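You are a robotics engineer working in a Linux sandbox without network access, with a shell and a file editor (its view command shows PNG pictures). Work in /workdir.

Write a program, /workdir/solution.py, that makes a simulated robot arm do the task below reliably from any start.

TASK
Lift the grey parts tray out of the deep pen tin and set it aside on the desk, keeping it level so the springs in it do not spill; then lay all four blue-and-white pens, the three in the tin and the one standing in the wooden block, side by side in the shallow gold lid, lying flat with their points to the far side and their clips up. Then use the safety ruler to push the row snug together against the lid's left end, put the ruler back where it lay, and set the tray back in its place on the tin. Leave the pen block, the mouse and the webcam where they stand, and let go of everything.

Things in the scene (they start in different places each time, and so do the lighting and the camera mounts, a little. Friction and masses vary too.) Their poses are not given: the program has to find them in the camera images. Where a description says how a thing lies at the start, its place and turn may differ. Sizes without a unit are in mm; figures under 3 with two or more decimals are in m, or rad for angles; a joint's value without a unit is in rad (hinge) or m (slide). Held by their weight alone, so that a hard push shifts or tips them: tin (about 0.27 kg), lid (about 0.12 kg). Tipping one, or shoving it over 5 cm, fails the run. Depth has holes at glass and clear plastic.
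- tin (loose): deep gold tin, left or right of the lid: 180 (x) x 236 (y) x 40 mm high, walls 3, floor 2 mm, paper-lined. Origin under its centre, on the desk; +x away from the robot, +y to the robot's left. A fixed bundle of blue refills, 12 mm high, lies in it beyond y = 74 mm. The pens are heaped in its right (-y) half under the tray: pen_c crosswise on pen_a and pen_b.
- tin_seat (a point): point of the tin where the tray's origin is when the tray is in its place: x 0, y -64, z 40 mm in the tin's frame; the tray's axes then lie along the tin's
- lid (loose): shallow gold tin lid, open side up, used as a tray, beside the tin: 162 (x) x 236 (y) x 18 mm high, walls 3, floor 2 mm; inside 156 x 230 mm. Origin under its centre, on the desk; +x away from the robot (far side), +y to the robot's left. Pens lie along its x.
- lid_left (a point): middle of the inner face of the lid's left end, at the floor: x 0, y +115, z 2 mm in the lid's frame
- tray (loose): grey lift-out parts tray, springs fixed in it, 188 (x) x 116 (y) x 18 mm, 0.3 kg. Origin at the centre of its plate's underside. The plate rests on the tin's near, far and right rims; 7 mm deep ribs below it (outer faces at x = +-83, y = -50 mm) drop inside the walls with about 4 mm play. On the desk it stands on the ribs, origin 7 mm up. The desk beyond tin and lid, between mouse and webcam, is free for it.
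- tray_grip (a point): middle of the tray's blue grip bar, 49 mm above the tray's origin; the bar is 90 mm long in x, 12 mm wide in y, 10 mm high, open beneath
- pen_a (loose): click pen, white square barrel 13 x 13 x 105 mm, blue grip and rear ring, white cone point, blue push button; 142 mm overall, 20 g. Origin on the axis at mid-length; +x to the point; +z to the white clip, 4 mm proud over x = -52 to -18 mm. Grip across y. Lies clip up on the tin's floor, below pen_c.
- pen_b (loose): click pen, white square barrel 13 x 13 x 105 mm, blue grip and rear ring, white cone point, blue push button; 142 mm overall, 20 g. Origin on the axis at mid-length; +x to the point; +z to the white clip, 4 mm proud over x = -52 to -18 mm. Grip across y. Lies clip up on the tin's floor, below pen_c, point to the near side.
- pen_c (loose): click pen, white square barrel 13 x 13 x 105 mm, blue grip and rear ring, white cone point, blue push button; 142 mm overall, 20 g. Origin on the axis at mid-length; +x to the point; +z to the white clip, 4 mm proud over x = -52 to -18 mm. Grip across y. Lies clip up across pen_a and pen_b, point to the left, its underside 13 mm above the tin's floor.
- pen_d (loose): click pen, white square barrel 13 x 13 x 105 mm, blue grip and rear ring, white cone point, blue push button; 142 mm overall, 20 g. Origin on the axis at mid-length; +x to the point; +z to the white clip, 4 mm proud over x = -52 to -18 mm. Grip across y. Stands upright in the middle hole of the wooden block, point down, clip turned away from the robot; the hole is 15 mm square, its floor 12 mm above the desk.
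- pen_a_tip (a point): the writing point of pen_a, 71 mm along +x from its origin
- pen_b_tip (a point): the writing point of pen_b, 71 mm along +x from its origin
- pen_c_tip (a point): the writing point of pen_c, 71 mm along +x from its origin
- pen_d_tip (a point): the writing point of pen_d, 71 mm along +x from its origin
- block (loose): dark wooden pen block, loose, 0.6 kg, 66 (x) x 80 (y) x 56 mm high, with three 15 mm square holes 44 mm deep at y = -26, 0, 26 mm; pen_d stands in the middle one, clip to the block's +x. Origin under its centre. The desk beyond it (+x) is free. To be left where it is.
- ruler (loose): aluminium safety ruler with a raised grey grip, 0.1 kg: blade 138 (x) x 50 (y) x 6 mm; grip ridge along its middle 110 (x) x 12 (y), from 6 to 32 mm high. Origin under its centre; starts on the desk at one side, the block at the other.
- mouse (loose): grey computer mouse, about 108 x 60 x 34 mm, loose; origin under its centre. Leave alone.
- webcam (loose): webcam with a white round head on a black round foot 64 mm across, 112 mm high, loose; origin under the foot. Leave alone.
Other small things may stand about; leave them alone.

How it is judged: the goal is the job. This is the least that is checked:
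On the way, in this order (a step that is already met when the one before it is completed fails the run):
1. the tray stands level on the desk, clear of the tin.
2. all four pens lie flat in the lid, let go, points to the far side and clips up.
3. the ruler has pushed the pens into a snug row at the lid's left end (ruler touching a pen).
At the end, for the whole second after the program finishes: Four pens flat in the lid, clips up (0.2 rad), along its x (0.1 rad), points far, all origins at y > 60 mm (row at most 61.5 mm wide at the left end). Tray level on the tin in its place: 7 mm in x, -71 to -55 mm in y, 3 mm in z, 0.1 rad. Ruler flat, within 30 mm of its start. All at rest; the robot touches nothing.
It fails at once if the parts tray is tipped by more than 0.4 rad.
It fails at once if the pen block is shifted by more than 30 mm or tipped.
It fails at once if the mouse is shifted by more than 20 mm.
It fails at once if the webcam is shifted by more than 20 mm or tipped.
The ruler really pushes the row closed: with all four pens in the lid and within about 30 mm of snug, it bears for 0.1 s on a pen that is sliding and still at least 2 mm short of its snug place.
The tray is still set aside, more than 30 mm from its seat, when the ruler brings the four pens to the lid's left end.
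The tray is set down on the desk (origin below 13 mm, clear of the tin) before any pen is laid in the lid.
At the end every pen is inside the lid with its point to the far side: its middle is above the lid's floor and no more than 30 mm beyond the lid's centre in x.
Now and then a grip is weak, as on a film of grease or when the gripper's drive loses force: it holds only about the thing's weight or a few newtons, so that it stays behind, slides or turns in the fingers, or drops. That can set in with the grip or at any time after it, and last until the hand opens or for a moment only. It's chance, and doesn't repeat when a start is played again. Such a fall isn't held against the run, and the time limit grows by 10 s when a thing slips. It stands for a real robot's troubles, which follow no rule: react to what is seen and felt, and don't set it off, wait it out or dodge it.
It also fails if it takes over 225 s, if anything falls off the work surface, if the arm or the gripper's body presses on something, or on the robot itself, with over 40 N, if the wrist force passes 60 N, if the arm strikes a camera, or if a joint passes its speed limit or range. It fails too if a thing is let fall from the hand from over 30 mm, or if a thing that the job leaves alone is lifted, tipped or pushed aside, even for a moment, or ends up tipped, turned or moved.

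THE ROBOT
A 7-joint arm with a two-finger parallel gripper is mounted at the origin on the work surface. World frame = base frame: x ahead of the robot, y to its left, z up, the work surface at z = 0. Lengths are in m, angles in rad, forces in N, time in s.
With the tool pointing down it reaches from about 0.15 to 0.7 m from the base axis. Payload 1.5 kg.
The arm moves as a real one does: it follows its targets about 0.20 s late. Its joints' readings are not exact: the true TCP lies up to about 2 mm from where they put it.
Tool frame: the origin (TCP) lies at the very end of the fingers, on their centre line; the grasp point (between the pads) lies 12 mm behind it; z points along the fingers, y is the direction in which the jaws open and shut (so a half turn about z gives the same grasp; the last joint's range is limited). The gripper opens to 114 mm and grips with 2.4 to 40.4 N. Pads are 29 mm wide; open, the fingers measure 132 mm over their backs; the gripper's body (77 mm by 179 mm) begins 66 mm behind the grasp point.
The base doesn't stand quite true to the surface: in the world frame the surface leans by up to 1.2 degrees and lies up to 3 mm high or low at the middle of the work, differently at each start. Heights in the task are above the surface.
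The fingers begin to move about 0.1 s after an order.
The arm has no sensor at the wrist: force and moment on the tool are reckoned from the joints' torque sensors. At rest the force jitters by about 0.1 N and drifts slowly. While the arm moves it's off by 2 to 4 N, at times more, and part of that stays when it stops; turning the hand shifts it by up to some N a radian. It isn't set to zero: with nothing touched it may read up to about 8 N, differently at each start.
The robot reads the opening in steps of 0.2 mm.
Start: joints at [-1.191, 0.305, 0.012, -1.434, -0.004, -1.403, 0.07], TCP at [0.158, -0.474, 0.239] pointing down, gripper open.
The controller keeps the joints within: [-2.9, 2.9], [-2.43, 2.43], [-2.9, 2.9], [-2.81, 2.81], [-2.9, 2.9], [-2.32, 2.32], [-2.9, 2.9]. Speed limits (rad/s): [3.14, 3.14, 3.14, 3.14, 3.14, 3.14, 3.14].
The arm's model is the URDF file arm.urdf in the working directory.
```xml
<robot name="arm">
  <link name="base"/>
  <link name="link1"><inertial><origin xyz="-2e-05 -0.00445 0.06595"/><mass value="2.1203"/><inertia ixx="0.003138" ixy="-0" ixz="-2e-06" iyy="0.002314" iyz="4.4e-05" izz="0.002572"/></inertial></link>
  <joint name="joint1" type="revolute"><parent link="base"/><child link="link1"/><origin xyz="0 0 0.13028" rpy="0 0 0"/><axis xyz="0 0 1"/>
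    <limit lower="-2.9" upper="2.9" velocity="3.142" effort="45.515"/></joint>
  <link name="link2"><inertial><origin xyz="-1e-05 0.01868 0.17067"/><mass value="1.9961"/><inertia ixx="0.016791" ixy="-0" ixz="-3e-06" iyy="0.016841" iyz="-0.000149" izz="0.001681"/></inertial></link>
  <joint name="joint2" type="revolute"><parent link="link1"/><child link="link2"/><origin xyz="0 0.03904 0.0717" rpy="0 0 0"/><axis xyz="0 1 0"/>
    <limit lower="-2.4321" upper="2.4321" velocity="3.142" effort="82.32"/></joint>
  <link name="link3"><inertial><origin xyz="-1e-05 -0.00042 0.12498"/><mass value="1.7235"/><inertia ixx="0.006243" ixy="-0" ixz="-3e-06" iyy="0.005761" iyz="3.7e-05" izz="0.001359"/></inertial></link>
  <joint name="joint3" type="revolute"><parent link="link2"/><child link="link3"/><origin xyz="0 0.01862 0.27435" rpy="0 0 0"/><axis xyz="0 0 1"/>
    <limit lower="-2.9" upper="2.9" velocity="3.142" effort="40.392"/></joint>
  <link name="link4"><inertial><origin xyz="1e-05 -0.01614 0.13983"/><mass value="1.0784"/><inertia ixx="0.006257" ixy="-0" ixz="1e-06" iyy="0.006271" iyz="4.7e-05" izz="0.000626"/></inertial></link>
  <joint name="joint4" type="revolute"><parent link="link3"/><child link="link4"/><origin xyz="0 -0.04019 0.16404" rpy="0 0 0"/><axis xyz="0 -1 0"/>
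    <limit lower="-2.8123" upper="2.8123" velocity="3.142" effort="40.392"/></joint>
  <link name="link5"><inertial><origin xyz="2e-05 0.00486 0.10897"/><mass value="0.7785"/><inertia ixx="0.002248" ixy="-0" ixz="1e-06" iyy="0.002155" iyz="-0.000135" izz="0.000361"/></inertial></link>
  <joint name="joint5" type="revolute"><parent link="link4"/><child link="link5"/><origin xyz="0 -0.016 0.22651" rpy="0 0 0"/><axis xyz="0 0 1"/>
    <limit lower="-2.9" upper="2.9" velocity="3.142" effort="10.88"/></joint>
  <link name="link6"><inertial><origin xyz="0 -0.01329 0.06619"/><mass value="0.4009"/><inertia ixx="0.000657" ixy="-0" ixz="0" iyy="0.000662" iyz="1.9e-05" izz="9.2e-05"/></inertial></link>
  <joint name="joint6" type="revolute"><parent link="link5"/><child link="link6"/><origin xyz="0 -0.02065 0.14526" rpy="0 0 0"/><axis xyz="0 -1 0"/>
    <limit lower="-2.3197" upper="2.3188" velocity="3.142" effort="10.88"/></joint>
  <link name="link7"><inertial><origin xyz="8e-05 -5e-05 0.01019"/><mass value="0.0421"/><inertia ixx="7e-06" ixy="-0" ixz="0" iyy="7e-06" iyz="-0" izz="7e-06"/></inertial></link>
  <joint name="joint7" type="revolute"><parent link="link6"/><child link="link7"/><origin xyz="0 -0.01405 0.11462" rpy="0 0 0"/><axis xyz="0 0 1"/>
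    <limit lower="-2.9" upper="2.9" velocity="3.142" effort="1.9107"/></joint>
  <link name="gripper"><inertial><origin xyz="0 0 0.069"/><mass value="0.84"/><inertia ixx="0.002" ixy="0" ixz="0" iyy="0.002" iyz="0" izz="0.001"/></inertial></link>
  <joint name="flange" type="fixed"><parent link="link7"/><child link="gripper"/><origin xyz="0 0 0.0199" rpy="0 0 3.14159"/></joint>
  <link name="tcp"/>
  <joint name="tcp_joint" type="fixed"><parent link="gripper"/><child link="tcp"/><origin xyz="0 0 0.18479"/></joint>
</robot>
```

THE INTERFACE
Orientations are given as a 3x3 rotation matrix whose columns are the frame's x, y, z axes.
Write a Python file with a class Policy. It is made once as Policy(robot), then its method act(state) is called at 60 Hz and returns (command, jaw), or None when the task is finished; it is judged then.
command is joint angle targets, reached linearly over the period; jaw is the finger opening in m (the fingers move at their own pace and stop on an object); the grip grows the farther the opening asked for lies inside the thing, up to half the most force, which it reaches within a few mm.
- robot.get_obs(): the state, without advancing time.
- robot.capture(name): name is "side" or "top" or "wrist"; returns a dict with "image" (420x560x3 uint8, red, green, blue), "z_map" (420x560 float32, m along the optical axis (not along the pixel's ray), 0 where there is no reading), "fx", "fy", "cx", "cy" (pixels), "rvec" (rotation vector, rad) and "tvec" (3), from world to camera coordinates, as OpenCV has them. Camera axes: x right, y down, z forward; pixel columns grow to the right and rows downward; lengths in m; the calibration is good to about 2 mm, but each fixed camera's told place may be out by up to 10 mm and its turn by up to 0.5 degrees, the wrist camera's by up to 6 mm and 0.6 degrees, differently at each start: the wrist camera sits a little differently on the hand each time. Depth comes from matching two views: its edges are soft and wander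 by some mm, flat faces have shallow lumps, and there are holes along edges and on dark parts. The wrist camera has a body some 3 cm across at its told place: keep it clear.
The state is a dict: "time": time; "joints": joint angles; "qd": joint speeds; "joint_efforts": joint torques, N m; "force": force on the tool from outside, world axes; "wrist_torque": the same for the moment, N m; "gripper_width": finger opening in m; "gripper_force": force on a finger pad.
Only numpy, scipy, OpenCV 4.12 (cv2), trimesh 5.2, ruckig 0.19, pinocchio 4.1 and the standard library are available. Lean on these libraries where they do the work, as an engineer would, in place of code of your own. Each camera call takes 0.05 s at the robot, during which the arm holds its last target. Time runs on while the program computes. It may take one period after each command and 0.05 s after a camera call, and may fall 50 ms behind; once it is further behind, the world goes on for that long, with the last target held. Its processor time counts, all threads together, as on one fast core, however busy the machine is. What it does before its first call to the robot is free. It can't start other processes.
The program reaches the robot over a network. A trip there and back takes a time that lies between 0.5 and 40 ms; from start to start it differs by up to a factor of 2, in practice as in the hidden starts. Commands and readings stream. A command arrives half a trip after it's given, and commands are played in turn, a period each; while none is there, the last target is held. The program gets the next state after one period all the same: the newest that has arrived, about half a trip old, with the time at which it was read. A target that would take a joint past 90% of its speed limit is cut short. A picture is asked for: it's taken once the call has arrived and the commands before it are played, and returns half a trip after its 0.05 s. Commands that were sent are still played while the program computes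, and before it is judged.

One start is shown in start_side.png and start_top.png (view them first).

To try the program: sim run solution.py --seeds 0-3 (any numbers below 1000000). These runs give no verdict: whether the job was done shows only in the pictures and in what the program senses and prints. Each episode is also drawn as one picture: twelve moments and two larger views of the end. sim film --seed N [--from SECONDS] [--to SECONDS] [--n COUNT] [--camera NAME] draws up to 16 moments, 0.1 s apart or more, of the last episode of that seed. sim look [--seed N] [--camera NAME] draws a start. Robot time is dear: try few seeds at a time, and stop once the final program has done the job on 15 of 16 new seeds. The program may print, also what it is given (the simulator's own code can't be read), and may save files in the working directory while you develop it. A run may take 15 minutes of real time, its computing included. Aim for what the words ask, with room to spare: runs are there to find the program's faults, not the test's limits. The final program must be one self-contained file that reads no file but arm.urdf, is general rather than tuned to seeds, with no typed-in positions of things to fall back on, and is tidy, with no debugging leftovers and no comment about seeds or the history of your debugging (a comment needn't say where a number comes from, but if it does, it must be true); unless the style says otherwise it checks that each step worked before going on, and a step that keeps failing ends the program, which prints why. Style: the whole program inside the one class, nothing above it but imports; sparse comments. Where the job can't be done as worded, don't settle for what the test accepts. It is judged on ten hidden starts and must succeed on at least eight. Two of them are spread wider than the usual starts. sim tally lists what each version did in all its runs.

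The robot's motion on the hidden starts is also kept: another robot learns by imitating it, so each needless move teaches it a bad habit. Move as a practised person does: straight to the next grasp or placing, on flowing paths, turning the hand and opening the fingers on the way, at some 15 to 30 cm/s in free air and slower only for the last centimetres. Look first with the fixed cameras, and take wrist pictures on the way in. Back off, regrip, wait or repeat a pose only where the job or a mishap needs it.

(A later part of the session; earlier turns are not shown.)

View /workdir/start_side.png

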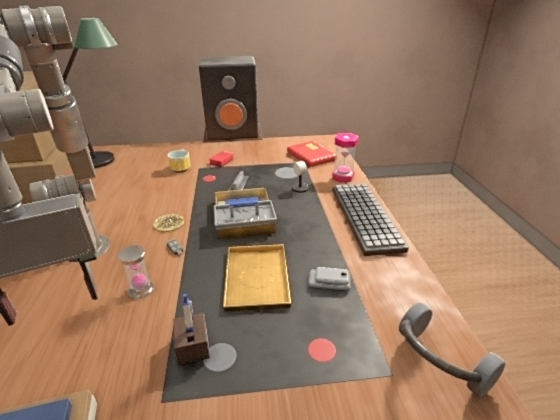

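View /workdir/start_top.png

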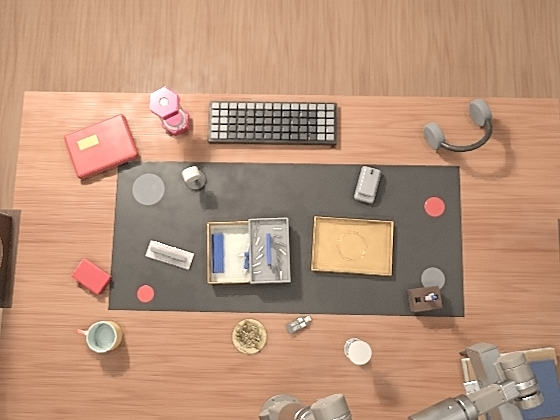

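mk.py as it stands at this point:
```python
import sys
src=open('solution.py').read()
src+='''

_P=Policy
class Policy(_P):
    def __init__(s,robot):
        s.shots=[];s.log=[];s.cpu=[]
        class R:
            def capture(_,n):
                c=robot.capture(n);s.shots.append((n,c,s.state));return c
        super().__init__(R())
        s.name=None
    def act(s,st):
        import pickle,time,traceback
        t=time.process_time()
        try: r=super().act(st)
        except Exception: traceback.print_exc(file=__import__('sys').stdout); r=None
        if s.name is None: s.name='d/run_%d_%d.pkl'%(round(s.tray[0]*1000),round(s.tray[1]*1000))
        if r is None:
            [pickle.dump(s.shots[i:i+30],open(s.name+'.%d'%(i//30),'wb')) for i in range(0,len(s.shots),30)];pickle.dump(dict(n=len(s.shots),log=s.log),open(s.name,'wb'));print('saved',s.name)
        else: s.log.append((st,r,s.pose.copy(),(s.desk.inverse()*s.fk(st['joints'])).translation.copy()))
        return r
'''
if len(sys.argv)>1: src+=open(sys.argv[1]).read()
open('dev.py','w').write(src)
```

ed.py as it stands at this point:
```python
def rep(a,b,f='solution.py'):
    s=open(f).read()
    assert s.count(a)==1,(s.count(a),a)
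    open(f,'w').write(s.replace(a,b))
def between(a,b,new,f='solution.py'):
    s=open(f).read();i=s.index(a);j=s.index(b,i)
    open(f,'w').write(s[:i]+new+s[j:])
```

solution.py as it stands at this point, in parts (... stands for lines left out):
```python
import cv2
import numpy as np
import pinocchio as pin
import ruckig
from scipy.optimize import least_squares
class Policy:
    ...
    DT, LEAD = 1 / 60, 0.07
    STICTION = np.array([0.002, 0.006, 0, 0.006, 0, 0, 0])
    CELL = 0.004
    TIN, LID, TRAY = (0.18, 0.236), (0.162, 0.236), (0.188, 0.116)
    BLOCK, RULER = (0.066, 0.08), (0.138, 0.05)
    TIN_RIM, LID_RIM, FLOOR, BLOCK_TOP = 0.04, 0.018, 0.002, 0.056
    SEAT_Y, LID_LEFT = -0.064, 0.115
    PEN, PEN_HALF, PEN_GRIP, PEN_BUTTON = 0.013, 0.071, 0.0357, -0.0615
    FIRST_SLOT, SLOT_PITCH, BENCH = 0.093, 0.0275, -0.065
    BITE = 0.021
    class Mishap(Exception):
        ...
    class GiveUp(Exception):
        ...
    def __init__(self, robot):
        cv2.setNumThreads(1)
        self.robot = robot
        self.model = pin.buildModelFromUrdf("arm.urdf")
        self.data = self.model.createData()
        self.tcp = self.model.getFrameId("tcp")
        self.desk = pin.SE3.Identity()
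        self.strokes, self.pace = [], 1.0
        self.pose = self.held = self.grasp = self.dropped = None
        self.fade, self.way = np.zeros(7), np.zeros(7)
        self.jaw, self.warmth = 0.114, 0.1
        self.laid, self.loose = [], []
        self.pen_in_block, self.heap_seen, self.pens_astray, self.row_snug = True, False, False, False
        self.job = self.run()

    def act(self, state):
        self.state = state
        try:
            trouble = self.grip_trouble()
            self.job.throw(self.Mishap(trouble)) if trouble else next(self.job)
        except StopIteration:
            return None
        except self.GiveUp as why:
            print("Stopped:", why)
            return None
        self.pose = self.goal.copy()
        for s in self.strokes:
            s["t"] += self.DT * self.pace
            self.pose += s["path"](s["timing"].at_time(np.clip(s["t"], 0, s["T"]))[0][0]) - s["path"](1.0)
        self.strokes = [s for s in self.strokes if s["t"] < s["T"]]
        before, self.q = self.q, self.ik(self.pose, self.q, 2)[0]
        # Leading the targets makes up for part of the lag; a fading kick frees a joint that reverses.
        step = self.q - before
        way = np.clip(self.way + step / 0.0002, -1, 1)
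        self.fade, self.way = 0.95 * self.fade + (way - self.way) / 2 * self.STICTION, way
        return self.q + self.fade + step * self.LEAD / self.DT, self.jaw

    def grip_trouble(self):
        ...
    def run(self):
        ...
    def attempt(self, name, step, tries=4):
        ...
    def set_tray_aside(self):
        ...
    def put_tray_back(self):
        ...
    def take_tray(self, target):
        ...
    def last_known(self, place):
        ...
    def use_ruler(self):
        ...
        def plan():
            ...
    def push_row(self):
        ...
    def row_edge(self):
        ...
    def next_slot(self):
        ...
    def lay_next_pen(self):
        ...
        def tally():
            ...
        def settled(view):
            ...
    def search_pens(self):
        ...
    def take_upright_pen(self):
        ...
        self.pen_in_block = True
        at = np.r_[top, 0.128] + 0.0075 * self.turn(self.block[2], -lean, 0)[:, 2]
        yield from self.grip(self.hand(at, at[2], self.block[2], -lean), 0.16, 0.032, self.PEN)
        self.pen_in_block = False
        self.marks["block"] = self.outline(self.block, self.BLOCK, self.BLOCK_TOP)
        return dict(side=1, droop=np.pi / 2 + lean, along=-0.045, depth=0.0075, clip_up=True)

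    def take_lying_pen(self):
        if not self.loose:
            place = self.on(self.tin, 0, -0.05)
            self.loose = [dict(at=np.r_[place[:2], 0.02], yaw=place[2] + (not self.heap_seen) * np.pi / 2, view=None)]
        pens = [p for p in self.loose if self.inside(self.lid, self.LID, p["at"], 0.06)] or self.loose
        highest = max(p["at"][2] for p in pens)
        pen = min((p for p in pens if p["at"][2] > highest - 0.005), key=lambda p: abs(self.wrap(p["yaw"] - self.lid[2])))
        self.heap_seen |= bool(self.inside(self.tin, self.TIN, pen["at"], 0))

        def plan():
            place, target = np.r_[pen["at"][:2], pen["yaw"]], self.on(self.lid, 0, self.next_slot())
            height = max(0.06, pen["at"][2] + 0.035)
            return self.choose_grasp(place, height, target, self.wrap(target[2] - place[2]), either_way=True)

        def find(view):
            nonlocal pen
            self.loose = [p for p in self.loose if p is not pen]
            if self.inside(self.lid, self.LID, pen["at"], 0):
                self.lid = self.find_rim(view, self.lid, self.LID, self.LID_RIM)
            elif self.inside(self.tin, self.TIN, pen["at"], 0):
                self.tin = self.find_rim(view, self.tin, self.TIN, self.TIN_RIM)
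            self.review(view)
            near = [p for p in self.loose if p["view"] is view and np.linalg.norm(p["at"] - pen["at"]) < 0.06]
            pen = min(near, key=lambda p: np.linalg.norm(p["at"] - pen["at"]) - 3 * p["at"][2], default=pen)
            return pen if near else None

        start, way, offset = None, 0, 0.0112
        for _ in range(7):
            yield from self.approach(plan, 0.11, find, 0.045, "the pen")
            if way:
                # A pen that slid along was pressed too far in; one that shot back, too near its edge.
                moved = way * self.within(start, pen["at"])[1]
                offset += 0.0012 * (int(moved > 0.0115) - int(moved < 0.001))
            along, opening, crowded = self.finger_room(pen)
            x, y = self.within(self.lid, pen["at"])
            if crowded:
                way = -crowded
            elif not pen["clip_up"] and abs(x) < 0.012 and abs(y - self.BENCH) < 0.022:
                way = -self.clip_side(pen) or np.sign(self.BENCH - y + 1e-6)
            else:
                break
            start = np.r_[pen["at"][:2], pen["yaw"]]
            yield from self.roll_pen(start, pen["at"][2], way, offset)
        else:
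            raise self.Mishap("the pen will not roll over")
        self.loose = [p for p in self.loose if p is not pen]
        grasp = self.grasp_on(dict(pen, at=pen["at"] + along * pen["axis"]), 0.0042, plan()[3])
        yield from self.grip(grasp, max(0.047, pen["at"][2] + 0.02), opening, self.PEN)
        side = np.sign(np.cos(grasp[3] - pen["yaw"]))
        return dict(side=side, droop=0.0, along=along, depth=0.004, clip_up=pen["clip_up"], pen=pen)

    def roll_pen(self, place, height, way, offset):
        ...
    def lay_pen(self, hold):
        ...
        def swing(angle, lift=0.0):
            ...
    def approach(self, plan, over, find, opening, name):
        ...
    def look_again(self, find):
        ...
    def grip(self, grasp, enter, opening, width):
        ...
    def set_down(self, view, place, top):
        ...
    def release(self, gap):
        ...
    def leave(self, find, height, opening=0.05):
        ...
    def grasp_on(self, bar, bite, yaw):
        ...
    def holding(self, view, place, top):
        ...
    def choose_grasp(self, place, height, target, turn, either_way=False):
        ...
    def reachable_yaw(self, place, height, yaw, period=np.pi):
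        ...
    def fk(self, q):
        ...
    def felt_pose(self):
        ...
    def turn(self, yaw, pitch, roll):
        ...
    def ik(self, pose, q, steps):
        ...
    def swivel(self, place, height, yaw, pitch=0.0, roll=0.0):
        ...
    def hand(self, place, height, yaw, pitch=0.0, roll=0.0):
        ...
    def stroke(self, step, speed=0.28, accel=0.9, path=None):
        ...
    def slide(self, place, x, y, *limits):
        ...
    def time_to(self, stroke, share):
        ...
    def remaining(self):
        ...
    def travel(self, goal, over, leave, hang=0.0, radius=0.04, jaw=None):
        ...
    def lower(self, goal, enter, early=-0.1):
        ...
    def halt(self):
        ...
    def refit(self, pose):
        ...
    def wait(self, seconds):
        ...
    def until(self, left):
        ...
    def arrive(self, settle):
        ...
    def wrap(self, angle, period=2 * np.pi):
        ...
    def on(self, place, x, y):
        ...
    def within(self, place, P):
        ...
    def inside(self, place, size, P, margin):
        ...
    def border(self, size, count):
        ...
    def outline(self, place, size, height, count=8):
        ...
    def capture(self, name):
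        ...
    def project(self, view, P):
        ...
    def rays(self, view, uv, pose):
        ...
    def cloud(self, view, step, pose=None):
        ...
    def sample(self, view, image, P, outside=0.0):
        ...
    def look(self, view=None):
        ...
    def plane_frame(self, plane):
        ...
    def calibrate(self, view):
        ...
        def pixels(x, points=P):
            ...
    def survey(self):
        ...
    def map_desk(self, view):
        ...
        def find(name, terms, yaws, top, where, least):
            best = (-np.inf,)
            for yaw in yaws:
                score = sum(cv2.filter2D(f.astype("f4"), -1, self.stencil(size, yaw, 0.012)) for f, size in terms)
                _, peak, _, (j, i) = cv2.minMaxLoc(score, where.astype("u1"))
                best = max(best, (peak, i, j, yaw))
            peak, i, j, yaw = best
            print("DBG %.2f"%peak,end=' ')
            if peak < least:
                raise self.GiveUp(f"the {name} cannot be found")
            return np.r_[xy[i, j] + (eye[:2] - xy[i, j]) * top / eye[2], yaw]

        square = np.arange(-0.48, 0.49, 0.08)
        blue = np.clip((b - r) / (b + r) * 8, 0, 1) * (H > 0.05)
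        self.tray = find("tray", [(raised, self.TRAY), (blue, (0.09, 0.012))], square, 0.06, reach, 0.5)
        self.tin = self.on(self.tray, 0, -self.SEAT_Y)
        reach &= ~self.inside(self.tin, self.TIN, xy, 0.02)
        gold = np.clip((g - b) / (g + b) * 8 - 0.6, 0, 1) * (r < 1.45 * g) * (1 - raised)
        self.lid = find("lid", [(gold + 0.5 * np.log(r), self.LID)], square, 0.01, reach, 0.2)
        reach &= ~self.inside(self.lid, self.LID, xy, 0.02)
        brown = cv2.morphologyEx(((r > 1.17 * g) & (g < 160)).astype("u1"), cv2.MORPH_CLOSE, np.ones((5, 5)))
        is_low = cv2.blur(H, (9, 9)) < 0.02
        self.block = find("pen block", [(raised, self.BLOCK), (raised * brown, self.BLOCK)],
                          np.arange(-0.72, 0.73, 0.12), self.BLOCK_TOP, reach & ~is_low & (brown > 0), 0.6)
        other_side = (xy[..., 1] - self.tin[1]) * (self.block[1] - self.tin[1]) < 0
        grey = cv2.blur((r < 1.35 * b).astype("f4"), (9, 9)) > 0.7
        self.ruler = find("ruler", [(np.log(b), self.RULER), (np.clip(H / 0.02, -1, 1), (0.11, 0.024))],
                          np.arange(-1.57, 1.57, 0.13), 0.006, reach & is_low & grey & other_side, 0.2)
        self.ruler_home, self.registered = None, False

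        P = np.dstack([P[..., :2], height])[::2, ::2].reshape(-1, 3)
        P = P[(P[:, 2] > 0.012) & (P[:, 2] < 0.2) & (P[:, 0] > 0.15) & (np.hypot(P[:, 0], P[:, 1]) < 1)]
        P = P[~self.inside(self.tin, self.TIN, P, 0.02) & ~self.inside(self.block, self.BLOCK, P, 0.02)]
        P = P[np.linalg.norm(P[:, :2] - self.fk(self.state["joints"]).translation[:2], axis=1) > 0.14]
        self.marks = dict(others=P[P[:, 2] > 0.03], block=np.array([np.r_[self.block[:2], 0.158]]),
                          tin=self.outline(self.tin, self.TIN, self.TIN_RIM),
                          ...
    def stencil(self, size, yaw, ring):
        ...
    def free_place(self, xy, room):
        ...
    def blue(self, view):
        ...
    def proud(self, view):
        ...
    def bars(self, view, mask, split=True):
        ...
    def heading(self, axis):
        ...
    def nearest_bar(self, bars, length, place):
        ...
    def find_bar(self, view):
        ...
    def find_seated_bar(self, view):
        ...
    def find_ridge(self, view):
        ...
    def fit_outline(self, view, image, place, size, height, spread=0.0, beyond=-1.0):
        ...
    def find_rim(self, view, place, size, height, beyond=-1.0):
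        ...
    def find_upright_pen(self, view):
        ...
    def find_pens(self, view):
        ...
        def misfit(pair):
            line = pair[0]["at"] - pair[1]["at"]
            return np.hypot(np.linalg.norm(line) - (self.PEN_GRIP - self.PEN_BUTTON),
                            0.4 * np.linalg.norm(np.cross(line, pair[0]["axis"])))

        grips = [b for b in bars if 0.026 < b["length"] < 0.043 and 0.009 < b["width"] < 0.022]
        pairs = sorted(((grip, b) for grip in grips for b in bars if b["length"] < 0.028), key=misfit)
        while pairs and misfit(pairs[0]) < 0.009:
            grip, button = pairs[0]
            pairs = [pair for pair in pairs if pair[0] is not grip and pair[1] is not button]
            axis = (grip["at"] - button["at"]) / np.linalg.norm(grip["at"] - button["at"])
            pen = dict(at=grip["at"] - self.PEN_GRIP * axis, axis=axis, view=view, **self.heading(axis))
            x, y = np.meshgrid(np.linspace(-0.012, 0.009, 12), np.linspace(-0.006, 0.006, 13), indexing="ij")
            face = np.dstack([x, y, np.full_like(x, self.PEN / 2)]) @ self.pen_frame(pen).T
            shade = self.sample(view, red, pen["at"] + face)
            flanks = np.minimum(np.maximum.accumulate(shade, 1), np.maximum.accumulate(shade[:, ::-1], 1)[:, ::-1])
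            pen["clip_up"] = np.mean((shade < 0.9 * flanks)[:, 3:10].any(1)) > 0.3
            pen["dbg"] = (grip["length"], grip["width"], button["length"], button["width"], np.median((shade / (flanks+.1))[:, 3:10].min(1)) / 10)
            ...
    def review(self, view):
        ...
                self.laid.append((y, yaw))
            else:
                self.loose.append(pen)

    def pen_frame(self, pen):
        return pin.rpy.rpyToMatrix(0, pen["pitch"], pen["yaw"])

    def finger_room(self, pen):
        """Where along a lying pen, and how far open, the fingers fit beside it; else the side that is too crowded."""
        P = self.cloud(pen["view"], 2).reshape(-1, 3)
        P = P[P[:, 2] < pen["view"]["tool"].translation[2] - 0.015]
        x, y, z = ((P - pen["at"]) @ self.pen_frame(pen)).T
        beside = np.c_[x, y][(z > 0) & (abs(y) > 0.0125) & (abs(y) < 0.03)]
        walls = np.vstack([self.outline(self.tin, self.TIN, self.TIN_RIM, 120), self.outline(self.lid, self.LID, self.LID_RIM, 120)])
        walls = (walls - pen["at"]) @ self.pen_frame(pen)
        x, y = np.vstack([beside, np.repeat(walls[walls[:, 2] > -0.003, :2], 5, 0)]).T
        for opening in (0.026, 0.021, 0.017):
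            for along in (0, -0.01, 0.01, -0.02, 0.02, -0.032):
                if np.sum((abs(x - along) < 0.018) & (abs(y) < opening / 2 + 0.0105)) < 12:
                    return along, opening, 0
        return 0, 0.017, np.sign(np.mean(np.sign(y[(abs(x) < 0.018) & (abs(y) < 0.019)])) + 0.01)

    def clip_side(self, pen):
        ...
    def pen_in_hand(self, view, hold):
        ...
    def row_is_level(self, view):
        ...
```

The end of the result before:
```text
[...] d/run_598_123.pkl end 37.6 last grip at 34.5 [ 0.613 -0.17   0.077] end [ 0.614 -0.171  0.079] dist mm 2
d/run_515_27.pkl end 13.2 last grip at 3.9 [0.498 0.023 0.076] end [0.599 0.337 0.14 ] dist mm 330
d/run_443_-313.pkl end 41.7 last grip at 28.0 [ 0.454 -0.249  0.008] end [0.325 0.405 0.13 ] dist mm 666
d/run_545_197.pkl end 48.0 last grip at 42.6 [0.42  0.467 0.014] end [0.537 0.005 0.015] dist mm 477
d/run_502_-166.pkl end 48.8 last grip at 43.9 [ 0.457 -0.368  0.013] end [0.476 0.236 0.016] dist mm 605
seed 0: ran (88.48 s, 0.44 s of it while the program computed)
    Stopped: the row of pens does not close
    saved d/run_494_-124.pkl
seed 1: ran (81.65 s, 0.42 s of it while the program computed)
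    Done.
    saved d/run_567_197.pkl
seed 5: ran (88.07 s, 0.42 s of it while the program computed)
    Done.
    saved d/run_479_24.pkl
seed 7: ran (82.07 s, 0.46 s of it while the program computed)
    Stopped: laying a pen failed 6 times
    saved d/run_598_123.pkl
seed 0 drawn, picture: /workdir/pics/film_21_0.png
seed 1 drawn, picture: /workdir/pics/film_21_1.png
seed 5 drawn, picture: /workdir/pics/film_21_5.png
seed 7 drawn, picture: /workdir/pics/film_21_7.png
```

```bash
cd /workdir && python3 mk.py && sim run dev.py --seeds 10-13 > out.txt; grep -v DBG out.txt | cut -c1-160; sim tally | tail -2
```

```text
seed 10: ran (63.32 s, 0.68 s of it while the program computed)
  peaks (forces smoothed over 0.04 s; joint_speed as a share of its limit): {'wrist_N': 5.14, 'joint_speed': 0.67}
  printed:
      7.2 s  setting the tray aside: ok
     17.6 s  laying a pen: ok
     25.1 s  laying a pen: ok
     33.0 s  laying a pen: ok
     41.0 s  laying a pen: ok
    row of pens: 51.6 mm from the lid's end to the ruler
     54.5 s  closing the row with the ruler: ok
    tray on the tin: x 0.5, y -62.2, -0.4 mm high, turned 0.007
     61.5 s  putting the tray back: ok
    Done.
    saved d/run_502_-166.pkl
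seed 11: ran (63.12 s, 0.42 s of it while the program computed)
  peaks (forces smoothed over 0.04 s; joint_speed as a share of its limit): {'wrist_N': 4.36, 'joint_speed': 0.69}
  printed:
      6.5 s  setting the tray aside: ok
     17.6 s  laying a pen: ok
     25.3 s  laying a pen: ok
     34.0 s  laying a pen: ok
     41.6 s  laying a pen: ok
    row of pens: 52.6 mm from the lid's end to the ruler
     55.1 s  closing the row with the ruler: ok
    tray on the tin: x -0.4, y -63.1, -0.2 mm high, turned 0.011
     61.3 s  putting the tray back: ok
    Done.
    saved d/run_443_-313.pkl
seed 12: ran (70.78 s, 0.42 s of it while the program computed)
  peaks (forces smoothed over 0.04 s; joint_speed as a share of its limit): {'wrist_N': 9.99, 'joint_speed': 0.64}
  printed:
      8.2 s  setting the tray aside: ok
     19.5 s  laying a pen: ok
     26.6 s  laying a pen: ok
     34.4 s  laying a pen: the pen has yet to be turned clip up
     35.5 s  rolling a pen over
     42.2 s  laying a pen: ok
     48.7 s  laying a pen: ok
    row of pens: 51.8 mm from the lid's end to the ruler
     61.8 s  closing the row with the ruler: ok
    tray on the tin: x -0.4, y -63.2, -0.3 mm high, turned -0.011
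     68.9 s  putting the tray back: ok
    Done.
    saved d/run_545_197.pkl
seed 13: ran (62.68 s, 0.47 s of it while the program computed)
  peaks (forces smoothed over 0.04 s; joint_speed as a share of its limit): {'wrist_N': 5.34, 'joint_speed': 0.55}
  printed:
      7.6 s  setting the tray aside: ok
     18.6 s  laying a pen: ok
     25.5 s  laying a pen: ok
     32.1 s  laying a pen: ok
     39.2 s  laying a pen: ok
    row of pens: 51.8 mm from the lid's end to the ruler
     53.8 s  closing the row with the ruler: ok
    tray on the tin: x -0.3, y -62.3, -0.7 mm high, turned -0.002
     60.8 s  putting the tray back: ok
    Done.
    saved d/run_515_27.pkl
seed 10 drawn, picture: /workdir/pics/film_67_10.png
seed 11 drawn, picture: /workdir/pics/film_67_11.png
seed 12 drawn, picture: /workdir/pics/film_67_12.png
seed 13 drawn, picture: /workdir/pics/film_67_13.png
4 run
version 13, dev.py: 4 runs, on seeds 10-13; peak wrist force 10 N, highest fall 4 mm, largest shift of a thing to be left alone 1 mm
The program as it stands hasn't run.
```

```bash
cd /workdir && awk '/^seed 12: ran/,/^seed 13: ran/' out.txt | cut -c1-150; cat sh2.py; python3 sh2.py 545_197:19:41
```

```text
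seed 12: ran (70.78 s, 0.42 s of it while the program computed)
  peaks (forces smoothed over 0.04 s; joint_speed as a share of its limit): {'wrist_N': 9.99, 'joint_speed': 0.64}
  printed:
    DBG 1.23 DBG 0.75 DBG 1.11 DBG 1.15 DBG holding slope 0.000 z -21.0 n 175
      8.2 s  setting the tray aside: ok
    DBG rim 0.056 [ 333.4 -376.7   35.5] [0.74 0.36 0.69 0.55]
    DBG block [ 0.31910551 -0.37587181  0.02551464] 22 [ 338.36953419 -374.85361642]
    DBG rim 0.018 [532.7 -34.4 -80. ] [0.45 0.   0.41 0.32]
    DBG rim 0.018 [532.3 -33.  -72.4] [0.46 0.13 0.55 0.  ]
    DBG inhand -0.045 -> -46.7 droop 0.342 y 0.6 len 35.2
    DBG pen [ -9.1 209.1   8.1] yaw -3.064 pitch -0.014 True [30.5 15.8 20.6  7.  37.1]
    DBG pen [-0.7 92.6  8.6] yaw -0.005 pitch -0.011 True [33.6 12.2 15.3  5.9 35.9]
     19.5 s  laying a pen: ok
    DBG rim 0.04 [537.8 249.8 -64.1] [0.62 0.09 0.04 0.54]
    DBG pen [-19.4 280.6   8.4] yaw -0.006 pitch -0.014 True [33.8 14.5 14.3  6.1 36.2]
    DBG pen [-10.4 247.4  21.2] yaw 1.407 pitch -0.015 True [34.6 13.2 19.9  7.3 41.7]
    DBG pen [ -9.7 208.5   8.4] yaw -3.058 pitch -0.014 True [32.9 13.9 17.6  5.9 42.9]
    DBG pen [-1.  92.4  8.6] yaw -0.008 pitch -0.013 True [32.3 12.7 15.6  6.5 46. ]
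    DBG rim 0.018 [533.6 -33.  -75.8] [0.   0.75 0.34 0.32]
    DBG inhand -0.032 -> -33.9 droop -0.088 y 0.2 len 22.6
    DBG pen [ 0.6 92.8  8.2] yaw 0.001 pitch -0.008 True [35.1 12.7 20.5  6.9 39.1]
    DBG pen [-2.4 65.4  8.1] yaw -0.008 pitch -0.012 True [34.3 12.5 20.7  6.8 42. ]
     26.6 s  laying a pen: ok
    DBG rim 0.04 [538.7 248.4 -59.8] [0.56 0.53 0.   0.17]
    DBG pen [-18.2 296.9  20.5] yaw 1.299 pitch 0.058 False [34.  12.9 19.4  6.3 99.8]
    DBG pen [-19.5 279.7   8.3] yaw -0.004 pitch -0.013 False [34.6 12.7 16.3  5.7 98.2]
    DBG rim 0.04 [538.7 248.5 -64.1] [0.59 0.43 0.71 0.  ]
    DBG pen [-18.5 296.   20.8] yaw 1.298 pitch 0.060 False [33.5 13.  18.9  6.1 99.6]
    DBG pen [-19.9 279.6   8.2] yaw -0.002 pitch -0.019 True [34.  13.3 16.4  5.9 98. ]
    DBG rim 0.018 [531.9 -33.  -75.8] [0.73 0.18 0.55 0.6 ]
    DBG inhand 0 -> -0.5 droop -0.006 y 0.4 len 34.0
    DBG pen [-2.  92.7  8. ] yaw -0.003 pitch -0.012 True [33.7 16.4 17.1  6.3 41.1]
    DBG pen [-5.  65.2  8.3] yaw 0.002 pitch -0.014 True [33.8 15.2 18.1  5.4 42.6]
    DBG pen [-2.  92.7  8.2] yaw -0.003 pitch -0.010 True [33.4 17.4 18.3  7.  41.2]
    DBG pen [-5.4 65.4  8.1] yaw 0.001 pitch -0.013 True [33.8 16.3 15.8  5.8 42.5]
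    DBG pen [ -1.3 -65.1   8.5] yaw 0.005 pitch -0.015 False [ 34.1  12.3  17.7   5.5 100. ]
     34.4 s  laying a pen: the pen has yet to be turned clip up
    DBG rim 0.018 [531.5 -33.  -75.8] [0.72 0.4  0.62 0.39]
    DBG pen [-1.7 92.9  8.1] yaw -0.003 pitch -0.015 True [33.6 16.2 16.8  7.2 42.5]
    DBG pen [-4.8 65.4  8.3] yaw 0.002 pitch -0.015 True [33.8 15.2 16.6  5.3 44.5]
    DBG pen [ -0.9 -65.    8.4] yaw 0.004 pitch -0.021 False [33.6 12.  16.7  5.9 99.8]
    DBG clip 0.0001111111111111111 0.004
     35.5 s  rolling a pen over
    DBG rim 0.018 [531.5 -33.  -74.9] [0.69 0.23 0.25 0.36]
    DBG pen [-1.6 92.8  8.2] yaw -0.001 pitch -0.008 True [34.1 17.8 18.   7.5 40.7]
    DBG pen [-4.6 65.4  8.2] yaw -0.000 pitch -0.015 True [33.7 16.8 15.9  6.6 42.3]
    DBG pen [ -0.6 -72.6   8.4] yaw -0.008 pitch -0.017 True [34.3 12.1 12.6  5.6 45.2]
    DBG rim 0.018 [532.  -33.  -74.9] [0.66 0.   0.65 0.58]
    DBG inhand 0 -> -0.5 droop -0.015 y 0.4 len 33.8
    DBG pen [-1.7 92.7  8.4] yaw 0.005 pitch -0.014 True [33.5 13.  11.3  6.  40.3]
    DBG pen [-4.8 65.2  8.5] yaw 0.001 pitch -0.010 True [33.7 12.7  6.   4.8 36.4]
    DBG pen [-5.  65.2  8.6] yaw 0.001 pitch -0.007 True [33.9 12.9 12.2  4.8 50.7]
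    DBG pen [-0.2 37.1  8.4] yaw -0.010 pitch -0.017 True [33.6 12.4 12.5  6.4 40.6]
     42.2 s  laying a pen: ok
    DBG rim 0.04 [537.9 249.8 -64.1] [0.71 0.17 0.5  0.6 ]
    DBG pen [-20.  280.7   8.3] yaw -0.004 pitch -0.018 True [33.6 12.5 13.1  6.3 42.3]
    DBG pen [-0.9 92.1  8.3] yaw -0.007 pitch -0.010 True [31.  13.6 16.3  6.7 50.7]
    DBG rim 0.018 [532.  -33.  -75.8] [0.66 0.   0.61 0.55]
    DBG pen [ 0.3 10.1  8.6] yaw -0.002 pitch -0.015 True [34.1 12.7 12.2  6.2 41.7]
     48.7 s  laying a pen: ok
    DBG rim 0.018 [531.6 -33.  -74.9] [0.73 0.   0.64 0.59]
    DBG holding slope 0.000 z -21.5 n 175
    DBG rim 0.018 [532.1 -33.  -79.2] [0.6 0.  0.5 0. ]
    row of pens: 51.8 mm from the lid's end to the ruler
    DBG row [0.0121 0.0132 0.0144 0.0154 0.0158]
    DBG holding slope 0.000 z -21.4 n 173
     61.8 s  closing the row with the ruler: ok
    DBG rim 0.04 [537.4 249.8 -69.1] [0.28 0.   0.44 0.  ]
    DBG holding slope 0.000 z -21.6 n 175
    DBG rim 0.04 [537.5 249.3 -64.9] [0.28 0.06 0.51 0.  ]
    tray on the tin: x -0.4, y -63.2, -0.3 mm high, turned -0.011
     68.9 s  putting the tray back: ok
    Done.
    saved d/run_545_197.pkl
seed 13: ran (62.68 s, 0.47 s of it while the program computed)
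import cv2,numpy as np,sys,ld
ims=[]
for a in sys.argv[1:]:
    f,t0,t1=a.split(':');d=ld.load('d/run_%s.pkl'%f)
    for n,c,st in d['shots']:
        if float(t0)<=st['time']<=float(t1):
            im=c['image'][:370,40:540,::-1].copy();cv2.putText(im,'%s %.1f'%(f,st['time']),(5,20),0,.6,(0,255,0),2);ims.append(im)
while len(ims)%4: ims.append(ims[0]*0)
cv2.imwrite('m.png',np.vstack([np.hstack(ims[i:i+4]) for i in range(0,len(ims),4)]))
```

View /workdir/m.png

```bash
cd /workdir && cat tr.py; python3 tr.py d/run_545_197.pkl 21 24 6
```

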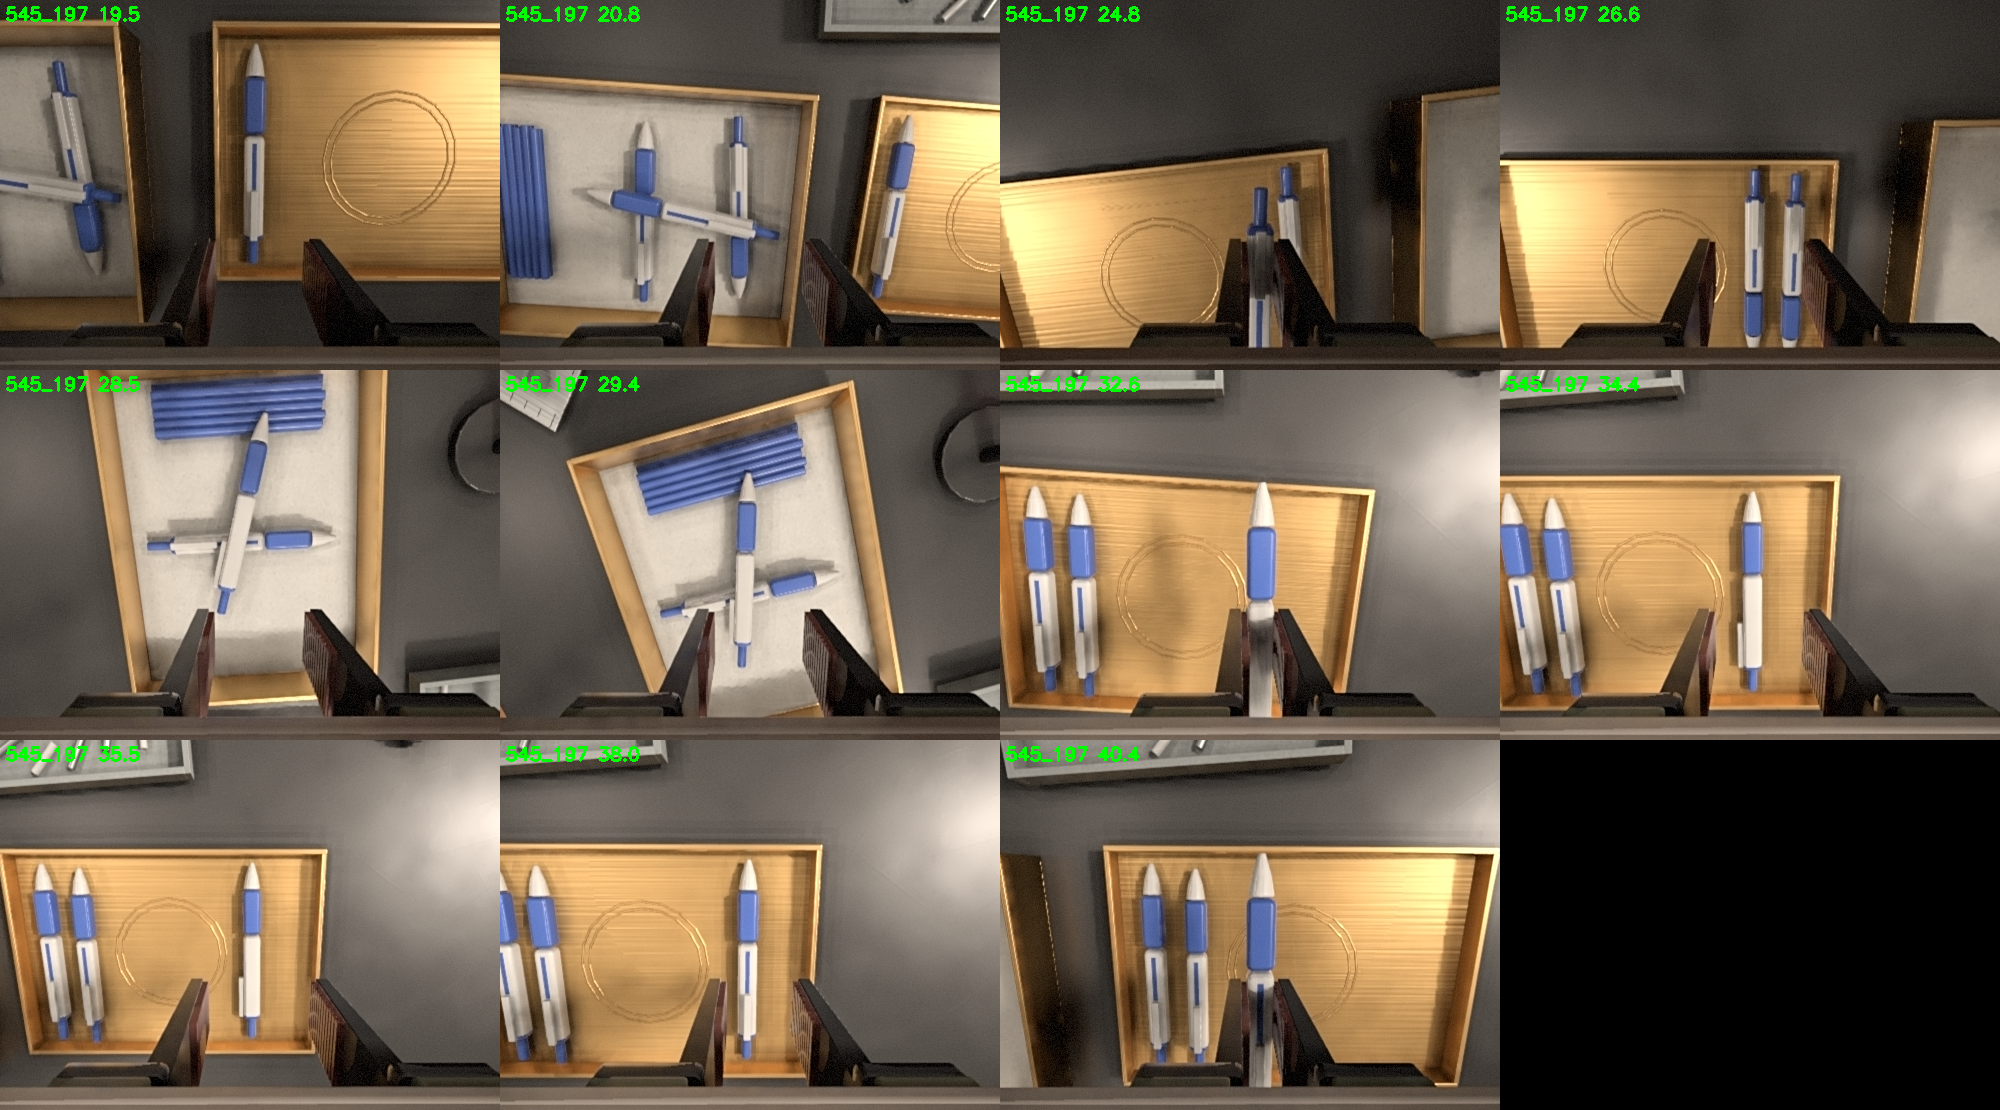

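```text
import pickle,numpy as np,sys
np.set_printoptions(precision=1,suppress=True,linewidth=170,floatmode='fixed')
d=pickle.load(open(sys.argv[1],'rb'));t0,t1=float(sys.argv[2]),float(sys.argv[3])
for st,r,pose,x in [l for l in d['log'] if t0<=l[0]['time']<=t1][::int(sys.argv[4])]:
    print('%.2f'%st['time'],x*1e3,(pose[:3]-x)*1e3,'y%.2f p%.2f'%tuple(pose[3:5]),st['force'],'w%.1f f%.1f j%.1f'%(st['gripper_width']*1e3,st['gripper_force'],r[1]*1e3))
21.00 [534.6 174.5  85.3] [  4.1   1.5 -10.0] y0.01 p0.00 [ 2.3  2.6 -1.4] w45.1 f0.0 j26.0
21.10 [536.3 176.8  78.0] [  6.2  -0.6 -12.3] y0.01 p0.00 [ 2.1  1.5 -0.4] w43.7 f0.0 j26.0
21.20 [539.6 177.6  70.5] [11.4 -1.4 -9.6] y0.01 p0.00 [ 1.6  2.7 -0.3] w34.6 f0.0 j26.0
21.30 [542.3 176.3  63.5] [18.4 -0.2 -5.5] y0.01 p0.00 [-0.3  2.8  0.1] w27.2 f0.0 j26.0
21.40 [554.1 176.5  60.2] [13.5 -0.4 -8.2] y0.01 p0.00 [ 0.8  2.4 -0.6] w26.1 f0.0 j26.0
21.50 [564.8 174.5  56.3] [  4.9   1.5 -14.5] y0.01 p0.00 [ 2.3  1.6 -0.6] w26.0 f0.0 j26.0
21.60 [568.3 173.5  48.1] [  1.5   2.5 -18.6] y0.01 p0.00 [ 0.5  2.4 -1.0] w26.0 f0.0 j26.0
21.70 [569.9 174.2  38.1] [ -0.1   1.9 -20.4] y0.01 p0.00 [2.1 1.5 1.6] w26.0 f0.0 j26.0
21.80 [570.7 174.9  26.3] [ -1.0   1.1 -17.4] y0.01 p0.00 [0.6 3.1 0.2] w26.0 f0.0 j26.0
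21.90 [569.6 174.7  15.3] [  0.2   1.4 -10.6] y0.01 p0.00 [ 2.4  2.0 -0.9] w26.0 f0.0 j26.0
22.00 [569.4 174.7   8.2] [ 0.4  1.4 -4.4] y0.01 p0.00 [0.7 2.3 0.4] w26.0 f0.0 j26.0
22.10 [569.5 174.8   5.1] [ 0.3  1.2 -1.3] y0.01 p0.00 [ 2.2  2.8 -0.8] w26.0 f0.0 j0.0
22.20 [569.7 174.9   4.2] [ 0.0  1.1 -0.5] y0.01 p0.00 [ 1.7  2.5 -0.2] w23.6 f0.0 j0.0
22.30 [569.9 175.2   4.0] [-0.1  0.8 -0.3] y0.01 p0.00 [ 1.5  2.7 -0.4] w13.8 f0.1 j0.0
22.40 [569.8 175.3   4.0] [-0.1  0.7 -0.1] y0.01 p0.00 [ 1.2  3.0 -0.2] w12.9 f20.2 j0.0
22.50 [569.9 175.5   4.0] [-0.1  0.6  2.3] y0.01 p0.00 [ 1.5  2.1 -0.2] w12.9 f20.2 j0.0
22.60 [569.8 175.6   4.0] [-0.0  0.4 11.2] y0.01 p0.00 [ 1.6  1.9 -0.7] w12.9 f20.2 j0.0
22.70 [567.4 175.2   7.0] [ 2.3  0.8 23.2] y0.01 p0.00 [ 1.2  1.7 -2.0] w12.9 f20.2 j0.0
22.80 [567.7 175.5  19.1] [ 1.9  0.1 27.9] y0.02 p0.00 [ 1.2  2.1 -1.4] w12.9 f20.2 j0.0
22.90 [570.7 176.5  35.6] [-2.1 -3.0 25.5] y0.07 p0.00 [ 1.0  1.5 -2.0] w12.9 f20.2 j0.0
23.00 [570.2 176.5  51.0] [-3.7 -7.7 17.4] y0.17 p0.00 [ 1.9  2.4 -0.8] w12.9 f20.2 j0.0
23.10 [568.0 174.2  62.1] [ -4.6 -12.3   7.9] y0.31 p0.00 [ 0.5  2.5 -1.2] w12.9 f20.2 j0.0
23.20 [566.7 170.6  68.1] [ -6.9 -16.6   1.9] y0.49 p0.00 [ 2.0  2.7 -1.5] w12.9 f20.2 j0.0
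23.30 [562.0 163.9  69.7] [ -5.9 -18.1   0.3] y0.66 p0.00 [ 2.2  1.9 -0.9] w12.9 f20.2 j0.0
23.40 [558.5 155.7  70.1] [ -6.2 -17.9  -0.1] y0.84 p0.00 [ 2.1  2.0 -1.1] w12.9 f20.2 j0.0
23.50 [556.1 146.2  70.4] [ -7.5 -16.5  -0.4] y1.01 p0.00 [ 2.7  1.8 -0.0] w12.9 f20.2 j0.0
23.60 [553.0 137.2  70.6] [ -8.1 -15.7  -0.6] y1.19 p0.00 [ 2.0  2.7 -1.1] w12.9 f20.2 j0.0
23.70 [549.5 129.5  70.7] [ -8.2 -16.1  -0.7] y1.36 p0.00 [ 2.0  2.2 -0.6] w12.9 f20.2 j0.0
23.80 [545.9 121.4  70.8] [ -8.4 -16.1  -0.8] y1.54 p0.00 [ 2.5  3.0 -1.0] w12.9 f20.2 j0.0
23.90 [542.3 113.3  70.9] [ -8.5 -16.1  -0.9] y1.71 p0.00 [ 3.2  4.0 -0.1] w12.9 f20.2 j0.0
24.00 [538.8 105.2  71.0] [ -8.7 -16.1  -1.0] y1.89 p0.00 [ 3.6  2.9 -1.9] w12.9 f20.2 j0.0
```

```bash
cd /workdir && cp solution.py sol_v13.py && cat > e1.py <<'E'
from ed import *
import re
s=open('solution.py').read()
s=''.join(l for l in s.splitlines(True) if 'DBG' not in l and 'pen["dbg"] =' not in l)
open('solution.py','w').write(s)

between('        self.desk = pin.SE3.Identity()','    def act(self','''        self.state = self.q = self.pose = self.goal = None
        self.strokes, self.pace, self.jaw = [], 1.0, 0.114
        self.fade, self.way = np.zeros(7), np.zeros(7)
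        self.held = self.grasp = self.dropped = None
        self.turned = 0.0
        self.mount = self.told_mount = self.fit = self.normal = self.prior = None
        self.desk, self.warmth, self.registered = pin.SE3.Identity(), 0.1, False
        self.tin = self.lid = self.tray = self.aside = self.block = self.ruler = self.ruler_home = None
        self.marks, self.laid, self.loose = {}, [], []
        self.pen_in_block = True
        self.heap_seen = self.pens_astray = self.row_snug = False
        self.job = self.run()

''')
rep('''            self.job.throw(self.Mishap(trouble)) if trouble else next(self.job)
''','''            if trouble:
                self.job.throw(self.Mishap(trouble))
            else:
                next(self.job)
''')
rep('''        self.ruler_home, self.registered = None, False
''','')
between('    def take_lying_pen(self):','        start, way, offset = None','''    def next_pen(self):
        """Strays about the lid come first, then the uppermost pen; failing a sighting, the heap in the tin."""
        strays = [p for p in self.loose if not self.inside(self.tin, self.TIN, p["at"], 0)]
        pens = [p for p in strays if self.inside(self.lid, self.LID, p["at"], 0.06)] or strays
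        if not pens:
            pens = [p for p in self.loose if self.heap_seen or p["at"][2] > self.FLOOR + self.PEN]
            heap = self.on(self.tin, 0, -0.05) + [0, 0, 0 if self.heap_seen else np.pi / 2]
            self.heap_seen = True
            if not pens:
                return dict(at=np.r_[heap[:2], 0.02], yaw=heap[2], view=None)
        highest = max(p["at"][2] for p in pens)
        return min((p for p in pens if p["at"][2] > highest - 0.005),
                   key=lambda p: abs(self.wrap(p["yaw"] - self.lid[2])))

    def take_lying_pen(self):
        pen, patient = self.next_pen(), True

        def plan():
            place, target = np.r_[pen["at"][:2], pen["yaw"]], self.on(self.lid, 0, self.next_slot())
            height = max(0.06, pen["at"][2] + 0.035)
            return self.choose_grasp(place, height, target, self.wrap(target[2] - place[2]), either_way=True)

        def find(view):
            nonlocal pen, patient
            self.loose = [p for p in self.loose if p is not pen]
            if self.inside(self.lid, self.LID, pen["at"], 0):
                self.lid = self.find_rim(view, self.lid, self.LID, self.LID_RIM)
            elif self.inside(self.tin, self.TIN, pen["at"], 0):
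                self.tin = self.find_rim(view, self.tin, self.TIN, self.TIN_RIM)
            self.review(view)
            near = [p for p in self.loose if p["view"] is view and np.linalg.norm(p["at"] - pen["at"]) < 0.09]
            free = [p for p in near if not self.covered(p)] or ([] if patient else near)
            patient = bool(free)
            pen = min(free, key=lambda p: np.linalg.norm(p["at"] - pen["at"]) - 3 * p["at"][2], default=pen)
            return pen if free else None

''')
between('    def finger_room(self, pen):','        for opening in','''    def around(self, pen):
        P = self.cloud(pen["view"], 2).reshape(-1, 3)
        P = P[P[:, 2] < pen["view"]["tool"].translation[2] - 0.015]
        return ((P - pen["at"]) @ self.pen_frame(pen)).T

    def covered(self, pen):
        x, y, z = self.around(pen)
        return np.sum((abs(x) < 0.055) & (abs(y) < 0.006) & (abs(z - 0.0195) < 0.004)) > 12

    def finger_room(self, pen):
        """Where along a lying pen, and how far open, the fingers fit beside it; else which side is crowded."""
        x, y, z = self.around(pen)
        beside = np.c_[x, y][(z > 0) & (abs(y) > 0.0125) & (abs(y) < 0.03)]
        walls = np.vstack([self.outline(self.tin, self.TIN, self.TIN_RIM, 120),
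                           self.outline(self.lid, self.LID, self.LID_RIM, 120)])
        walls = (walls - pen["at"]) @ self.pen_frame(pen)
        x, y = np.vstack([beside, np.repeat(walls[walls[:, 2] > -0.003, :2], 5, 0)]).T
''')
E
python3 e1.py; awk 'length>120{print FNR": "$0}' solution.py; cat replay.py inj.py
```

```text
250:             if self.swivel(spot, 0.17, yaw) is None or spot[0] < 0.25 or any((abs(place - p) < [0.04, 0.1]).all() for p in seen):
473:                 options.append((abs(yaw - self.goal[3]) + abs(then) + 0.25 * abs(yaw + then) + 1.5 * strained, yaw, then))
535:         limits.max_velocity, limits.max_acceleration, limits.max_jerk = [speed / span], [accel / span], [5 * accel / span]
653:         return dict(rgb=c["image"], z=c["z_map"], pose=pose, f=np.array([c["fx"], c["fy"]]), c=np.array([c["cx"], c["cy"]]))
810:         for place, size in ((self.tin, self.TIN), (self.lid, self.LID), (self.ruler, self.RULER), (self.block, self.BLOCK)):
851:         thin = (cv2.morphologyEx(tint, cv2.MORPH_TOPHAT, wide) > 0.4) & (r < 0.6 * cv2.morphologyEx(r, cv2.MORPH_CLOSE, wide))
940:             self.lid, self.block, self.ruler, self.aside = (p + shift for p in (self.lid, self.block, self.ruler, self.aside))
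965:             P = np.dstack([tries[:, :1] + c * x - s * y, tries[:, 1:2] + s * x + c * y, np.full((len(c), len(x)), height)])
1064:         shade = self.sample(pen["view"], pen["view"]["rgb"].astype("f4"), pen["at"] + np.dstack([x, y, 0 * x]) @ self.pen_frame(pen).T)
exec(open('off.py').read())
import sys,io,contextlib
d=__import__('ld').load(sys.argv[1]);r=R();p=Policy(r);S=d['shots']
r.d=dict(top=S[0][1],wrist=S[1][1]);p.state=S[1][2];p.survey()
T=np.array([l[0]['time'] for l in d['log']]);X=np.array([l[3] for l in d['log']])
for k,(n,c,st) in enumerate(S[2:]):
    if n!='wrist':continue
    r.d['wrist']=c;v=p.look();i=min(np.searchsorted(T,st['time']),len(T)-2)
    P=p.cloud(v,8).reshape(-1,3);b=(abs(P[:,2])<.004)&~p.inside(p.tin,p.TIN,P,.025)&~p.inside(p.lid,p.LID,P,.025)
    with contextlib.redirect_stdout(io.StringIO()):
        if k==0:p.find_bar(v)
        g=v['rgb'].astype('f4')@np.array([1/80,0,-.6/80],'f4')
        lid=p.fit_outline(v,g.copy(),p.lid,p.LID,.018,0);tin=p.fit_outline(v,g,p.tin,p.TIN,.04,0,.01 if st['time']>float(sys.argv[2]) else -1)
    if lid is not None and abs(v['tool'].translation[1]-lid[1])<.12:p.lid=lid
    else: lid=None
    if tin is not None and abs(v['tool'].translation[1]-tin[1])<.12:p.tin=tin
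    else: tin=None
    f=lambda a:None if a is None else (a*1e3).round(1)
    Rt=v['tool'].rotation
    print('%.1f yaw %.2f'%(st['time'],np.arctan2(Rt[1,0],Rt[0,0])),f(v['tool'].translation),'v',((X[i+1]-X[i])/(T[i+1]-T[i])).round(2),'warm %.2f'%p.warmth,'lid',f(lid),'tin',f(tin))
    for pen in p.find_pens(v): print('       pen',f(pen['at']),'%.3f %.3f'%(pen['yaw'],pen['pitch']),pen['clip_up'],f(np.array(pen['dbg'])))

_Q=Policy
class Policy(_Q):
    t0=None;was=False;plan=None;delay=None;kind=None
    def take_upright_pen(s): s.kind='d';return super().take_upright_pen()
    def take_lying_pen(s,*a): s.kind='p';return super().take_lying_pen(*a)
    def take_tray(s,*a): s.kind='t';return super().take_tray(*a)
    def use_ruler(s,*a): s.kind='r';return super().use_ruler(*a)
    def act(s,st):
        r=super().act(st)
        if r is None: return r
        if s.plan is None:
            g=np.random.default_rng(int(abs(s.tray[0]*1e6))+__SALT__);u=g.uniform
            s.plan=__PLAN__
        if s.held is not None and not s.was:
            s.t0=st['time'];s.delay=s.plan[s.kind].pop(0) if s.plan[s.kind] else None
            if s.delay: print('INJECT',s.kind,round(s.t0+s.delay,1),round(s.delay,2))
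        s.was=s.held is not None
        if s.delay and s.was and 0<st['time']-s.t0-s.delay<.13: return r[0],.024
        return r
```

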